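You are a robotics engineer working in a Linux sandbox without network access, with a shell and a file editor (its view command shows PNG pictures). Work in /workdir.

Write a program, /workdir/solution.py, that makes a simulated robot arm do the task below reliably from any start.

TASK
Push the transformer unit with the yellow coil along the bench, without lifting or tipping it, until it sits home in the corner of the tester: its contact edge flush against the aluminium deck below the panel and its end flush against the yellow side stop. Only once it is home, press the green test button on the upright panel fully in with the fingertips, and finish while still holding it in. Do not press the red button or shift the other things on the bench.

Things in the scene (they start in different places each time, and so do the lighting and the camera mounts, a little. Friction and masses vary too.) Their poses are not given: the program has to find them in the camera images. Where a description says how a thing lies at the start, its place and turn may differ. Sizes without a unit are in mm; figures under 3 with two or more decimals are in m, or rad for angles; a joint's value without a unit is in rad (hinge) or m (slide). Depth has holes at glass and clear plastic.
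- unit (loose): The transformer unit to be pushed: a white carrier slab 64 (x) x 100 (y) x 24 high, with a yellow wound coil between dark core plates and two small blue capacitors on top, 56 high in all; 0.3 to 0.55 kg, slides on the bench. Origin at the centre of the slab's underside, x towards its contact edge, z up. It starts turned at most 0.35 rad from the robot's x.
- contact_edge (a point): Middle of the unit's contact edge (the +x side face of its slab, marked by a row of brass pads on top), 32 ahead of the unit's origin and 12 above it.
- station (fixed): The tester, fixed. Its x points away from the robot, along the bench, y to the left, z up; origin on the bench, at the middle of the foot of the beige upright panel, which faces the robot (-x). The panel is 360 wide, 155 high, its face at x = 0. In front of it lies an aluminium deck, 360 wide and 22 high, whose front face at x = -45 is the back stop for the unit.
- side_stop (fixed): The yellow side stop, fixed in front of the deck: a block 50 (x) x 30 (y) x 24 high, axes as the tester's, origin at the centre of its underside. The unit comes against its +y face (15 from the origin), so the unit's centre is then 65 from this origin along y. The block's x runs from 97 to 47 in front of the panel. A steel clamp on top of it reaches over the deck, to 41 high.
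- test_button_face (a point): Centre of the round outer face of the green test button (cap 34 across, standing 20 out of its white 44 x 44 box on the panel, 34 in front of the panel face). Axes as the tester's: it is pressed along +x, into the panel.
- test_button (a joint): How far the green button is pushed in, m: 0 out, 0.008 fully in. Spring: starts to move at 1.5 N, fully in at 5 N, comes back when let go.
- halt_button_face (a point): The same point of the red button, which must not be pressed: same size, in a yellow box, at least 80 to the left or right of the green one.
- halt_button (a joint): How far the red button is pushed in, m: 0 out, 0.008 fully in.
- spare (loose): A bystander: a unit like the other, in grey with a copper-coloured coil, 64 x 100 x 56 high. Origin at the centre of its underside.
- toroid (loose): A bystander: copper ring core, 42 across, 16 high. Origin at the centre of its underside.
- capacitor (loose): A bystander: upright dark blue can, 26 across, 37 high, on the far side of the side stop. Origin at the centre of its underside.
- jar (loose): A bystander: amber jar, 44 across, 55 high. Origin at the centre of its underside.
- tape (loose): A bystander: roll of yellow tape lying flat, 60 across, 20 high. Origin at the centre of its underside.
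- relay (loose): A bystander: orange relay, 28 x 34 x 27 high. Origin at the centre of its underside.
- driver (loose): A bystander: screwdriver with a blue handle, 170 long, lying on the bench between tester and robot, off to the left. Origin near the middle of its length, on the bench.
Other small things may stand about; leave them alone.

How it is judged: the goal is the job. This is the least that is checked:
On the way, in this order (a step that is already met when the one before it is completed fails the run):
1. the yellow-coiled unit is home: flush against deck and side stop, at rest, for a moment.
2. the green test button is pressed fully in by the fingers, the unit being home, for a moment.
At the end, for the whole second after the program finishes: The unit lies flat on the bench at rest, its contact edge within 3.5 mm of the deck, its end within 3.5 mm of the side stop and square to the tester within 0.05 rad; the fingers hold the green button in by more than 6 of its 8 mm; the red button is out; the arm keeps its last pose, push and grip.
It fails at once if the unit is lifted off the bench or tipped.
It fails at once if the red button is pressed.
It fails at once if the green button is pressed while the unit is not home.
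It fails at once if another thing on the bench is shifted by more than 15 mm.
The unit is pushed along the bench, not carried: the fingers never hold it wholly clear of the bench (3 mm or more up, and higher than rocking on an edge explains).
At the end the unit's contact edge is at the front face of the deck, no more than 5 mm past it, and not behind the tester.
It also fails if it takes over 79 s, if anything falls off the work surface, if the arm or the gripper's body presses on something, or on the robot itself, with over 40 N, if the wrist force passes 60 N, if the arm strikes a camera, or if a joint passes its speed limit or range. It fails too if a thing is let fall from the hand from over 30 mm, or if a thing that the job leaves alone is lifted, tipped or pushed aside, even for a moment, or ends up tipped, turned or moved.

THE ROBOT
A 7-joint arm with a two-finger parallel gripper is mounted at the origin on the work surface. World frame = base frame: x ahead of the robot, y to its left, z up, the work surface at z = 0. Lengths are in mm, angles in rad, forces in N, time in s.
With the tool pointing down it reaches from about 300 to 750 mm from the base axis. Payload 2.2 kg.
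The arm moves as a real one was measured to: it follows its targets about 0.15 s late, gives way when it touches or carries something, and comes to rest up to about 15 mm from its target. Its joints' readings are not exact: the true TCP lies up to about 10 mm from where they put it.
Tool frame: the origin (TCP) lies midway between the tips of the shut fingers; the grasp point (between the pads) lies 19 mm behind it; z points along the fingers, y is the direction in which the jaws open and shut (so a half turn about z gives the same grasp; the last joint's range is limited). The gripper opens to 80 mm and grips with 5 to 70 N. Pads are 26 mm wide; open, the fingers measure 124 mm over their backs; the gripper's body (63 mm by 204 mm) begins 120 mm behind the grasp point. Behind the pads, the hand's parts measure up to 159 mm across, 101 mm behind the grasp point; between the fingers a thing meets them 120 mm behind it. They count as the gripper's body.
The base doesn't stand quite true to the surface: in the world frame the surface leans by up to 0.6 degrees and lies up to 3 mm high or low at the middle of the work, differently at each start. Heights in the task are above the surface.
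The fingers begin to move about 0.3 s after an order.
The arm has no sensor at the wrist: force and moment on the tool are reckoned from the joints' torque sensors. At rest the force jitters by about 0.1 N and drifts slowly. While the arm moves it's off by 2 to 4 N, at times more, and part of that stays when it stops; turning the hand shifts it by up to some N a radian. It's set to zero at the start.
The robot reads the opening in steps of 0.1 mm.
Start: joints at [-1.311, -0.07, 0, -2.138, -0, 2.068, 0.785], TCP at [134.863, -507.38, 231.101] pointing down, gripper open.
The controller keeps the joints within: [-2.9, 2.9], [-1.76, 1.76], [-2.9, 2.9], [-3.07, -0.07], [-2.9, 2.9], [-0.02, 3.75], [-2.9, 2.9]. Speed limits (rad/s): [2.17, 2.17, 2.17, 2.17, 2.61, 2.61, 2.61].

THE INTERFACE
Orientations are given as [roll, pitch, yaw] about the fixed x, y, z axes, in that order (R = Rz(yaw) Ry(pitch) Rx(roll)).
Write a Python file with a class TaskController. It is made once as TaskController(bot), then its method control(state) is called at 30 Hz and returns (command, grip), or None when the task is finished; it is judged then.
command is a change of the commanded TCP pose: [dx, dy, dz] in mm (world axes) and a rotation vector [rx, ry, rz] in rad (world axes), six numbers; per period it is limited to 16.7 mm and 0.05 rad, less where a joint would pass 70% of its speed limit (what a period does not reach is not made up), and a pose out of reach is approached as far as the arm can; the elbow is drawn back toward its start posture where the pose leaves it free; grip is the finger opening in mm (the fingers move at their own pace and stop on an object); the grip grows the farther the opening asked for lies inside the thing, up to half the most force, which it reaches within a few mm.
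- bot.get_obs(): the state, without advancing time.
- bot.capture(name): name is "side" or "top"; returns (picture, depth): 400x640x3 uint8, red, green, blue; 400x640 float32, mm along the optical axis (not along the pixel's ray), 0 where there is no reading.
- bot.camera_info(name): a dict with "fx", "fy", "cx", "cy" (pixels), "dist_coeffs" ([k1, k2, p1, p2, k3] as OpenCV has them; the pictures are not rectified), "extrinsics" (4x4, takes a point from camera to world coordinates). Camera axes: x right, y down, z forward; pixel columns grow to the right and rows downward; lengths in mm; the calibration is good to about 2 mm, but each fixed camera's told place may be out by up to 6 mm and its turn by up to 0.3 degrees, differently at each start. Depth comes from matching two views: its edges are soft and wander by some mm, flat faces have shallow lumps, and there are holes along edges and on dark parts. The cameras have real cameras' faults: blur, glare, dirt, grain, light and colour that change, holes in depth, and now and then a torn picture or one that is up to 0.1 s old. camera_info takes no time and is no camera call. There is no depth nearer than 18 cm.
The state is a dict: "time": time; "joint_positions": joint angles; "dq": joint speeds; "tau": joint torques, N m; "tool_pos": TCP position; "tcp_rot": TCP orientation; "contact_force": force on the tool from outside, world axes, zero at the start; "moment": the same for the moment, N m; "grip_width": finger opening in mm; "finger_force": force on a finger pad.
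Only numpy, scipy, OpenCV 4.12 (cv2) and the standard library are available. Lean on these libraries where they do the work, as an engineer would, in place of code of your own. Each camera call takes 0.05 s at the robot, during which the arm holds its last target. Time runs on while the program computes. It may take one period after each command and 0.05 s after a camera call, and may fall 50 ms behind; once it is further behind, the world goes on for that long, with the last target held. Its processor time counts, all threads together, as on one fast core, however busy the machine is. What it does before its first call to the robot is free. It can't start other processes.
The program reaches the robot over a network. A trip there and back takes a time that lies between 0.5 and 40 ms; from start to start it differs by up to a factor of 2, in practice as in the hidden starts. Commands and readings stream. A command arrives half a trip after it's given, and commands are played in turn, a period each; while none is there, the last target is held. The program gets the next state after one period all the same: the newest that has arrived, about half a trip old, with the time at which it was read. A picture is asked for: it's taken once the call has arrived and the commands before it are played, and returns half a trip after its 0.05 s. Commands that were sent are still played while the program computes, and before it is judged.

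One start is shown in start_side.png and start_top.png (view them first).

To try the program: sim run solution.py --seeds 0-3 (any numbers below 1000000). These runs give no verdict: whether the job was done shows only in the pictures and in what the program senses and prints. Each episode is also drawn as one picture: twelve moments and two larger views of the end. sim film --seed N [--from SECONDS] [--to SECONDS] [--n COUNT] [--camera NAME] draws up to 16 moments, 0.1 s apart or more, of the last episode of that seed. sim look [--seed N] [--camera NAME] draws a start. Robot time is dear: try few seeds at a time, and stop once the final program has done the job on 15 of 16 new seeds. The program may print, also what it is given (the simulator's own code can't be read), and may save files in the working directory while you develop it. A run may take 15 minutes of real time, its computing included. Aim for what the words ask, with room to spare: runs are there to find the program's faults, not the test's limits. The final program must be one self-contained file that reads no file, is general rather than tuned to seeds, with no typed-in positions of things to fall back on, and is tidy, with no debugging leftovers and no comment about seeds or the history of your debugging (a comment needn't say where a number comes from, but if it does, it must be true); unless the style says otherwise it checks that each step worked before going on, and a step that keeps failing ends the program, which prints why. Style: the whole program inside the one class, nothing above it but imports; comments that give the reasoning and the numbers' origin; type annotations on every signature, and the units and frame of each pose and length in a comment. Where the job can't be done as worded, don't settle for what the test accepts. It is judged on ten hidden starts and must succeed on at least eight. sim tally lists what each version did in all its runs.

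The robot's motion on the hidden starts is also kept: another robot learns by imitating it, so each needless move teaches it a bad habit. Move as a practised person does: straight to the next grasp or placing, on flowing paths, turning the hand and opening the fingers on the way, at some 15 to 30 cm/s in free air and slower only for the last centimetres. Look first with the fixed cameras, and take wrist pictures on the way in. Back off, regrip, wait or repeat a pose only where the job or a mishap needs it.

View /workdir/start_side.png

View /workdir/start_top.png

```bash
cd /workdir; ls -la; sim --help; sim run --help; sim look --help; sim film --help; nproc; python3 -c "import matplotlib; print(matplotlib.__version__)"
```

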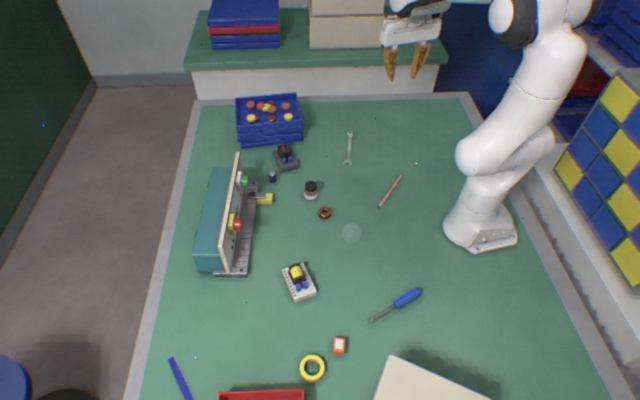

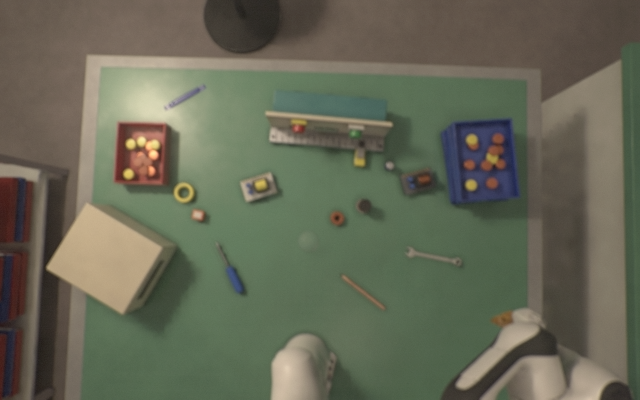

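```text
total 564
drwxr-xr-x  3 agent agent   4096 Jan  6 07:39 .
drwxr-xr-x 23 root  root    4096 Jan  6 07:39 ..
drwxr-xr-x  2 agent agent   4096 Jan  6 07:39 pics
-rw-r--r--  1 agent agent 279173 Jan  1  1970 start_side.png
-rw-r--r--  1 agent agent 279628 Jan  1  1970 start_top.png
usage: sim [-h] {run,look,film,tally} ...

positional arguments:
  {run,look,film,tally}

options:
  -h, --help            show this help message and exit
usage: sim run [-h] [--seeds SEEDS] [--film] program

positional arguments:
  program

options:
  -h, --help     show this help message and exit
  --seeds SEEDS
  --film
usage: sim look [-h] [--seed SEED] [--camera CAMERA]

options:
  -h, --help       show this help message and exit
  --seed SEED
  --camera CAMERA
usage: sim film [-h] [--seed SEED] [--from START] [--to STOP] [--n N]
                [--camera CAMERA]

options:
  -h, --help       show this help message and exit
  --seed SEED
  --from START
  --to STOP
  --n N
  --camera CAMERA
4
Traceback (most recent call last):
  File "<string>", line 1, in <module>
    import matplotlib; print(matplotlib.__version__)
    ^^^^^^^^^^^^^^^^^
ModuleNotFoundError: No module named 'matplotlib'
```

```bash
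cd /workdir; mkdir -p data; cat > grab.py <<'E'
import numpy as np, pickle, os, time
class TaskController:
    def __init__(s, bot):
        s.bot=bot
    def control(s, st):
        d={'st':st}
        for c in ('top','side'):
            d[c]=[s.bot.capture(c) for _ in range(4)]
            d[c+'_info']=s.bot.camera_info(c)
        n=len(os.listdir('/workdir/data'))
        fn='/workdir/data/g%d.pkl'%time.time_ns()
        pickle.dump(d,open(fn,'wb'))
        print(fn, st, d['top_info'], d['side_info'], s.bot.get_obs()['time'])
        return None
E
sim run grab.py --seeds 0-7; ls data pics
```

```text
seed 0: ran (1.8 s)
  peaks (forces smoothed over 0.04 s; joint_speed as a share of its limit): {'wrist_N': 0.05, 'joint_speed': 0.0}
  printed:
    /workdir/data/g1799221242446502795.pkl {'time': 0.0, 'joint_positions': array([-1.31101351e+00, -6.66103588e-02,  2.59536383e-05, -2.13768908e+00,
           -2.47481019e-07,  2.06798098e+00,  7.85025362e-01]), 'dq': array([-1.33301213e-03, -4.04739638e-04, -1.27734330e-03,  6.64549846e-04,
            8.71741546e-04,  1.88756056e-03,  4.99915710e-05]), 'tau': array([-9.25485557e-02, -2.85220928e+01, -8.11820642e-02,  2.31767215e+01,
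            5.60586971e-01,  2.49048652e+00, -1.52584098e-02]), 'tool_pos': array([ 134.82598831, -507.21499861,  229.4142387 ]), 'tcp_rot': array([ 3.14159063e+00,  3.09774033e-03, -1.31101286e+00]), 'contact_force': array([0., 0., 0.]), 'moment': array([-0.00146942, -0.00095048, -0.00221025]), 'finger_force': 0.0, 'grip_width': 80.514} {'fx': 392.82, 'fy': 392.22, 'cx': 321.86, 'cy': 203.25, 'dist_coeffs': array([-0.05363,  0.0599 ,  0.00045,  0.00134, -0.0205 ]), 'extrinsics': array([[-7.35411312e-03, -9.97515893e-01,  7.00568329e-02,
             4.04109932e+02],
           [-9.99967154e-01,  7.57470263e-03,  2.88358295e-03,
            -3.79560351e+01],
           [-3.40707949e-03, -7.00333256e-02, -9.97538834e-01,
             1.23858928e+03],
           [ 0.00000000e+00,  0.00000000e+00,  0.00000000e+00,
             1.00000000e+00]])} {'fx': 393.66, 'fy': 392.64, 'cx': 311.07, 'cy': 201.75, 'dist_coeffs': array([-0.05142,  0.05377, -0.00019,  0.00067, -0.01749]), 'extrinsics': array([[-9.99809511e-01,  6.88454356e-05, -1.95176277e-02,
             5.06642949e+02],
           [ 1.25889101e-02,  7.66454149e-01, -6.42175644e-01,
             6.99029523e+02],
           [ 1.49151559e-02, -6.42299022e-01, -7.66309014e-01,
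             9.72872380e+02],
           [ 0.00000000e+00,  0.00000000e+00,  0.00000000e+00,
             1.00000000e+00]])} 0.4917
seed 1: ran (1.78 s)
  peaks (forces smoothed over 0.04 s; joint_speed as a share of its limit): {'wrist_N': 0.07, 'joint_speed': 0.0}
  printed:
    /workdir/data/g1799221242495234760.pkl {'time': 0.0, 'joint_positions': array([-1.31099727e+00, -6.65998587e-02,  3.01477176e-06, -2.13770529e+00,
            4.43662513e-06,  2.06802223e+00,  7.84993260e-01]), 'dq': array([-1.01584177e-03,  7.22660589e-05,  2.03303060e-03,  1.47448890e-03,
            1.23497400e-03,  6.35747408e-04,  1.63790302e-04]), 'tau': array([ 1.83469040e-01, -2.85611805e+01,  2.29229417e-01,  2.32208005e+01,
            6.19709080e-01,  2.50447183e+00, -1.67966041e-02]), 'tool_pos': array([ 134.8250866 , -507.22033558,  229.40480378]), 'tcp_rot': array([-3.14158894e+00,  3.08320152e-03, -1.31098964e+00]), 'contact_force': array([0., 0., 0.]), 'moment': array([ 0.00218109, -0.00499024,  0.00147641]), 'finger_force': 0.0, 'grip_width': 80.514} {'fx': 392.82, 'fy': 392.22, 'cx': 321.86, 'cy': 203.25, 'dist_coeffs': array([-0.05363,  0.0599 ,  0.00045,  0.00134, -0.0205 ]), 'extrinsics': array([[-2.01567990e-02, -9.97212352e-01,  7.18416972e-02,
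             3.96805208e+02],
           [-9.99795553e-01,  2.02195538e-02,  1.46306081e-04,
            -1.98000099e+01],
           [-1.59850530e-03, -7.18240603e-02, -9.97416036e-01,
             1.25759765e+03],
           [ 0.00000000e+00,  0.00000000e+00,  0.00000000e+00,
             1.00000000e+00]])} {'fx': 393.66, 'fy': 392.64, 'cx': 311.07, 'cy': 201.75, 'dist_coeffs': array([-0.05142,  0.05377, -0.00019,  0.00067, -0.01749]), 'extrinsics': array([[-9.98724638e-01,  4.18741386e-02, -2.82073243e-02,
             5.14160449e+02],
           [ 5.02077240e-02,  7.64866043e-01, -6.42229804e-01,
             7.19299580e+02],
           [-5.31799532e-03, -6.42826954e-01, -7.65992967e-01,
             9.79769531e+02],
           [ 0.00000000e+00,  0.00000000e+00,  0.00000000e+00,
             1.00000000e+00]])} 0.4833
seed 2: ran (1.81 s)
  peaks (forces smoothed over 0.04 s; joint_speed as a share of its limit): {'wrist_N': 0.08, 'joint_speed': 0.0}
  printed:
    /workdir/data/g1799221242420211776.pkl {'time': 0.0, 'joint_positions': array([-1.31097535e+00, -6.65937346e-02,  1.35954500e-05, -2.13769063e+00,
           -1.32180302e-05,  2.06803758e+00,  7.85003981e-01]), 'dq': array([ 8.60954037e-04, -4.15773457e-05,  2.37117700e-04, -1.63900616e-03,
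            4.87404384e-04,  2.12004338e-04, -1.53979348e-04]), 'tau': array([ -0.15684252, -28.49511327,  -0.20878597,  23.18175291,
             0.57583525,   2.49655349,  -0.08040948]), 'tool_pos': array([ 134.84018721, -507.22706681,  229.40971897]), 'tcp_rot': array([ 3.14158014e+00,  3.05931409e-03, -1.31095947e+00]), 'contact_force': array([0., 0., 0.]), 'moment': array([ 0.0005493 ,  0.00286574, -0.00156079]), 'finger_force': 0.0, 'grip_width': 80.514} {'fx': 392.82, 'fy': 392.22, 'cx': 321.86, 'cy': 203.25, 'dist_coeffs': array([-0.05363,  0.0599 ,  0.00045,  0.00134, -0.0205 ]), 'extrinsics': array([[ 1.45579488e-02, -9.96895916e-01,  7.73731183e-02,
             3.95599237e+02],
           [-9.99715810e-01, -1.59726421e-02, -1.76967159e-02,
            -1.22899138e+01],
           [ 1.88776369e-02, -7.70935018e-02, -9.96845137e-01,
             1.26170120e+03],
           [ 0.00000000e+00,  0.00000000e+00,  0.00000000e+00,
             1.00000000e+00]])} {'fx': 393.66, 'fy': 392.64, 'cx': 311.07, 'cy': 201.75, 'dist_coeffs': array([-0.05142,  0.05377, -0.00019,  0.00067, -0.01749]), 'extrinsics': array([[-9.99999811e-01,  6.06784551e-04, -9.73334346e-05,
             5.00551236e+02],
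           [ 5.29899174e-04,  7.71169467e-01, -6.36629698e-01,
             7.15724134e+02],
           [-3.11236492e-04, -6.36629629e-01, -7.71169643e-01,
             1.00694123e+03],
           [ 0.00000000e+00,  0.00000000e+00,  0.00000000e+00,
             1.00000000e+00]])} 0.5
seed 3: ran (1.82 s)
  peaks (forces smoothed over 0.04 s; joint_speed as a share of its limit): {'wrist_N': 0.07, 'joint_speed': 0.0}
  printed:
    /workdir/data/g1799221242429355582.pkl {'time': 0.0, 'joint_positions': array([-1.31099081e+00, -6.66072746e-02, -2.73403558e-06, -2.13769492e+00,
            2.65160810e-05,  2.06801276e+00,  7.85009107e-01]), 'dq': array([ 5.41605014e-05,  8.59575496e-04, -1.75974257e-04, -5.50137898e-04,
           -1.68965273e-04, -5.99174031e-04,  1.02903979e-04]), 'tau': array([-2.80872189e-01, -2.86255186e+01, -3.73505975e-01,  2.30824734e+01,
            5.67600915e-01,  2.51803363e+00, -2.75192623e-03]), 'tool_pos': array([ 134.83101915, -507.22104264,  229.4126759 ]), 'tcp_rot': array([-3.14156923e+00,  3.07488911e-03, -1.31101529e+00]), 'contact_force': array([0., 0., 0.]), 'moment': array([-0.00145161, -0.002018  , -0.00308588]), 'finger_force': 0.0, 'grip_width': 80.514} {'fx': 392.82, 'fy': 392.22, 'cx': 321.86, 'cy': 203.25, 'dist_coeffs': array([-0.05363,  0.0599 ,  0.00045,  0.00134, -0.0205 ]), 'extrinsics': array([[ 2.35149642e-02, -9.98195583e-01,  5.52505645e-02,
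             3.98326458e+02],
           [-9.99655419e-01, -2.28325290e-02,  1.29506693e-02,
            -2.39641801e+01],
           [-1.16657907e-02, -5.55360607e-02, -9.98388529e-01,
             1.26017833e+03],
           [ 0.00000000e+00,  0.00000000e+00,  0.00000000e+00,
             1.00000000e+00]])} {'fx': 393.66, 'fy': 392.64, 'cx': 311.07, 'cy': 201.75, 'dist_coeffs': array([-0.05142,  0.05377, -0.00019,  0.00067, -0.01749]), 'extrinsics': array([[-9.99885702e-01,  1.36104215e-02, -6.58332997e-03,
             4.76424132e+02],
           [ 1.45339647e-02,  7.45332099e-01, -6.66534940e-01,
             7.25504885e+02],
           [-4.16505434e-03, -6.66554438e-01, -7.45444722e-01,
             9.66723046e+02],
           [ 0.00000000e+00,  0.00000000e+00,  0.00000000e+00,
             1.00000000e+00]])} 0.5083
seed 4: ran (1.78 s)
  peaks (forces smoothed over 0.04 s; joint_speed as a share of its limit): {'wrist_N': 0.08, 'joint_speed': 0.0}
  printed:
    /workdir/data/g1799221248553330973.pkl {'time': 0.0, 'joint_positions': array([-1.31099330e+00, -6.66025265e-02,  8.83998866e-06, -2.13768018e+00,
            7.88447963e-06,  2.06801168e+00,  7.84973559e-01]), 'dq': array([-0.00024873,  0.00037601, -0.00013566,  0.00113414,  0.00073936,
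            0.00020244, -0.00026346]), 'tau': array([  0.14131232, -28.71257062,   0.09062113,  23.1467124 ,
             0.55149285,   2.560852  ,  -0.09555409]), 'tool_pos': array([ 134.83274212, -507.22619948,  229.41692364]), 'tcp_rot': array([-3.14158624e+00,  3.06597568e-03, -1.31096181e+00]), 'contact_force': array([0., 0., 0.]), 'moment': array([ 0.00573176, -0.00411679,  0.00615526]), 'finger_force': 0.0, 'grip_width': 80.514} {'fx': 392.82, 'fy': 392.22, 'cx': 321.86, 'cy': 203.25, 'dist_coeffs': array([-0.05363,  0.0599 ,  0.00045,  0.00134, -0.0205 ]), 'extrinsics': array([[ 1.19610705e-02, -9.96895207e-01,  7.78259560e-02,
             3.94865079e+02],
           [-9.99839672e-01, -1.08865252e-02,  1.42166959e-02,
            -3.13648254e+01],
           [-1.33253018e-02, -7.79835252e-02, -9.96865591e-01,
             1.26392171e+03],
           [ 0.00000000e+00,  0.00000000e+00,  0.00000000e+00,
             1.00000000e+00]])} {'fx': 393.66, 'fy': 392.64, 'cx': 311.07, 'cy': 201.75, 'dist_coeffs': array([-0.05142,  0.05377, -0.00019,  0.00067, -0.01749]), 'extrinsics': array([[-9.97043174e-01,  5.14432824e-02, -5.70832549e-02,
             5.27532134e+02],
           [ 7.60297727e-02,  7.68223369e-01, -6.35651106e-01,
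             6.93377456e+02],
           [ 1.11527110e-02, -6.38111624e-01, -7.69863087e-01,
             9.96570829e+02],
           [ 0.00000000e+00,  0.00000000e+00,  0.00000000e+00,
             1.00000000e+00]])} 0.4833
seed 5: ran (1.81 s)
  peaks (forces smoothed over 0.04 s; joint_speed as a share of its limit): {'wrist_N': 0.07, 'joint_speed': 0.0}
  printed:
    /workdir/data/g1799221248517988467.pkl {'time': 0.0, 'joint_positions': array([-1.31098989e+00, -6.66073335e-02,  4.76442151e-06, -2.13771648e+00,
            1.10677805e-05,  2.06799631e+00,  7.84968803e-01]), 'dq': array([-6.22380221e-04,  7.68629661e-05,  4.93453196e-04, -1.26936911e-04,
            2.09872399e-04, -1.51713430e-03, -5.63723645e-04]), 'tau': array([-7.16759594e-02, -2.85035396e+01, -1.03250169e-01,  2.31136731e+01,
            5.37564140e-01,  2.48622384e+00,  9.34408154e-03]), 'tool_pos': array([ 134.82808927, -507.20703994,  229.40128164]), 'tcp_rot': array([-3.14158316e+00,  3.11284005e-03, -1.31095922e+00]), 'contact_force': array([0., 0., 0.]), 'moment': array([-0.0004844 ,  0.00129658,  0.00207844]), 'finger_force': 0.0, 'grip_width': 80.514} {'fx': 392.82, 'fy': 392.22, 'cx': 321.86, 'cy': 203.25, 'dist_coeffs': array([-0.05363,  0.0599 ,  0.00045,  0.00134, -0.0205 ]), 'extrinsics': array([[-1.61992420e-02, -9.97751510e-01,  6.50346786e-02,
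             3.96573963e+02],
           [-9.99827986e-01,  1.55767125e-02, -1.00679690e-02,
            -1.93673980e+01],
           [ 9.03230477e-03, -6.51865852e-02, -9.97832214e-01,
             1.24730722e+03],
           [ 0.00000000e+00,  0.00000000e+00,  0.00000000e+00,
             1.00000000e+00]])} {'fx': 393.66, 'fy': 392.64, 'cx': 311.07, 'cy': 201.75, 'dist_coeffs': array([-0.05142,  0.05377, -0.00019,  0.00067, -0.01749]), 'extrinsics': array([[-9.99130447e-01,  4.01209577e-02, -1.13428153e-02,
             4.89252086e+02],
           [ 3.79656276e-02,  7.63037540e-01, -6.45238192e-01,
             7.06956184e+02],
           [-1.72325803e-02, -6.45107760e-01, -7.63897255e-01,
             9.91471709e+02],
           [ 0.00000000e+00,  0.00000000e+00,  0.00000000e+00,
             1.00000000e+00]])} 0.5
seed 6: ran (1.82 s)
  peaks (forces smoothed over 0.04 s; joint_speed as a share of its limit): {'wrist_N': 0.06, 'joint_speed': 0.0}
  printed:
    /workdir/data/g1799221248535126670.pkl {'time': 0.0, 'joint_positions': array([-1.31101489e+00, -6.66166482e-02,  4.10041438e-06, -2.13769910e+00,
           -1.87851485e-05,  2.06803340e+00,  7.84997012e-01]), 'dq': array([ 2.22828677e-04,  2.05117209e-05, -3.35248937e-04,  1.59197336e-03,
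            6.52547572e-04,  5.12703643e-04,  2.13525917e-04]), 'tau': array([  0.19703272, -28.51463407,   0.15038873,  23.17366729,
             0.51528551,   2.52079116,  -0.05887682]), 'tool_pos': array([ 134.8134917 , -507.23154854,  229.41745568]), 'tcp_rot': array([ 3.14157591e+00,  3.04904825e-03, -1.31099885e+00]), 'contact_force': array([0., 0., 0.]), 'moment': array([0.00252165, 0.00091766, 0.00116956]), 'finger_force': 0.0, 'grip_width': 80.514} {'fx': 392.82, 'fy': 392.22, 'cx': 321.86, 'cy': 203.25, 'dist_coeffs': array([-0.05363,  0.0599 ,  0.00045,  0.00134, -0.0205 ]), 'extrinsics': array([[ 1.27429958e-02, -9.98818491e-01,  4.68960297e-02,
             4.32433027e+02],
           [-9.99918599e-01, -1.27590196e-02, -4.23528725e-05,
            -3.68218499e+01],
           [ 6.40650195e-04, -4.68916727e-02, -9.98899775e-01,
             1.25322179e+03],
           [ 0.00000000e+00,  0.00000000e+00,  0.00000000e+00,
             1.00000000e+00]])} {'fx': 393.66, 'fy': 392.64, 'cx': 311.07, 'cy': 201.75, 'dist_coeffs': array([-0.05142,  0.05377, -0.00019,  0.00067, -0.01749]), 'extrinsics': array([[-9.99166934e-01,  1.18117080e-02, -3.90630337e-02,
             5.13622826e+02],
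           [ 3.44783235e-02,  7.56422441e-01, -6.53174047e-01,
             7.03288181e+02],
           [ 2.18330542e-02, -6.53976738e-01, -7.56199540e-01,
             9.82861381e+02],
           [ 0.00000000e+00,  0.00000000e+00,  0.00000000e+00,
             1.00000000e+00]])} 0.5167
seed 7: ran (1.8 s)
  peaks (forces smoothed over 0.04 s; joint_speed as a share of its limit): {'wrist_N': 0.05, 'joint_speed': 0.0}
  printed:
    /workdir/data/g1799221248595255373.pkl {'time': 0.0, 'joint_positions': array([-1.31100907e+00, -6.65929562e-02,  6.26259248e-07, -2.13772382e+00,
            8.12290011e-06,  2.06799969e+00,  7.84996156e-01]), 'dq': array([ 1.93950710e-05,  1.34657113e-05,  1.06742697e-03, -8.49120674e-04,
            5.42597192e-04,  6.77790598e-04, -5.03738621e-04]), 'tau': array([-1.19899838e-01, -2.85263295e+01, -3.37999604e-01,  2.32514084e+01,
            5.40293297e-01,  2.42853640e+00, -1.04540229e-02]), 'tool_pos': array([ 134.81472268, -507.20692178,  229.39062774]), 'tcp_rot': array([-3.14158556e+00,  3.13117680e-03, -1.31100847e+00]), 'contact_force': array([0., 0., 0.]), 'moment': array([-0.00307812,  0.00206137,  0.00558438]), 'finger_force': 0.0, 'grip_width': 80.514} {'fx': 392.82, 'fy': 392.22, 'cx': 321.86, 'cy': 203.25, 'dist_coeffs': array([-0.05363,  0.0599 ,  0.00045,  0.00134, -0.0205 ]), 'extrinsics': array([[ 2.99300673e-02, -9.95737975e-01,  8.72357551e-02,
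             3.77370084e+02],
           [-9.99305301e-01, -2.78696101e-02,  2.47426734e-02,
            -3.99983175e+01],
           [-2.22059930e-02, -8.79157024e-02, -9.95880376e-01,
             1.24190194e+03],
           [ 0.00000000e+00,  0.00000000e+00,  0.00000000e+00,
             1.00000000e+00]])} {'fx': 393.66, 'fy': 392.64, 'cx': 311.07, 'cy': 201.75, 'dist_coeffs': array([-0.05142,  0.05377, -0.00019,  0.00067, -0.01749]), 'extrinsics': array([[-9.98497549e-01,  5.31478495e-02, -1.33398254e-02,
             4.83397989e+02],
           [ 5.00402775e-02,  7.85195435e-01, -6.17222893e-01,
             6.92131535e+02],
           [-2.23296994e-02, -6.16963075e-01, -7.86675250e-01,
             9.93892346e+02],
           [ 0.00000000e+00,  0.00000000e+00,  0.00000000e+00,
             1.00000000e+00]])} 0.5
8 run
data:
g1799221242420211776.pkl
g1799221242429355582.pkl
g1799221242446502795.pkl
g1799221242495234760.pkl
g1799221248517988467.pkl
g1799221248535126670.pkl
g1799221248553330973.pkl
g1799221248595255373.pkl

pics:
```

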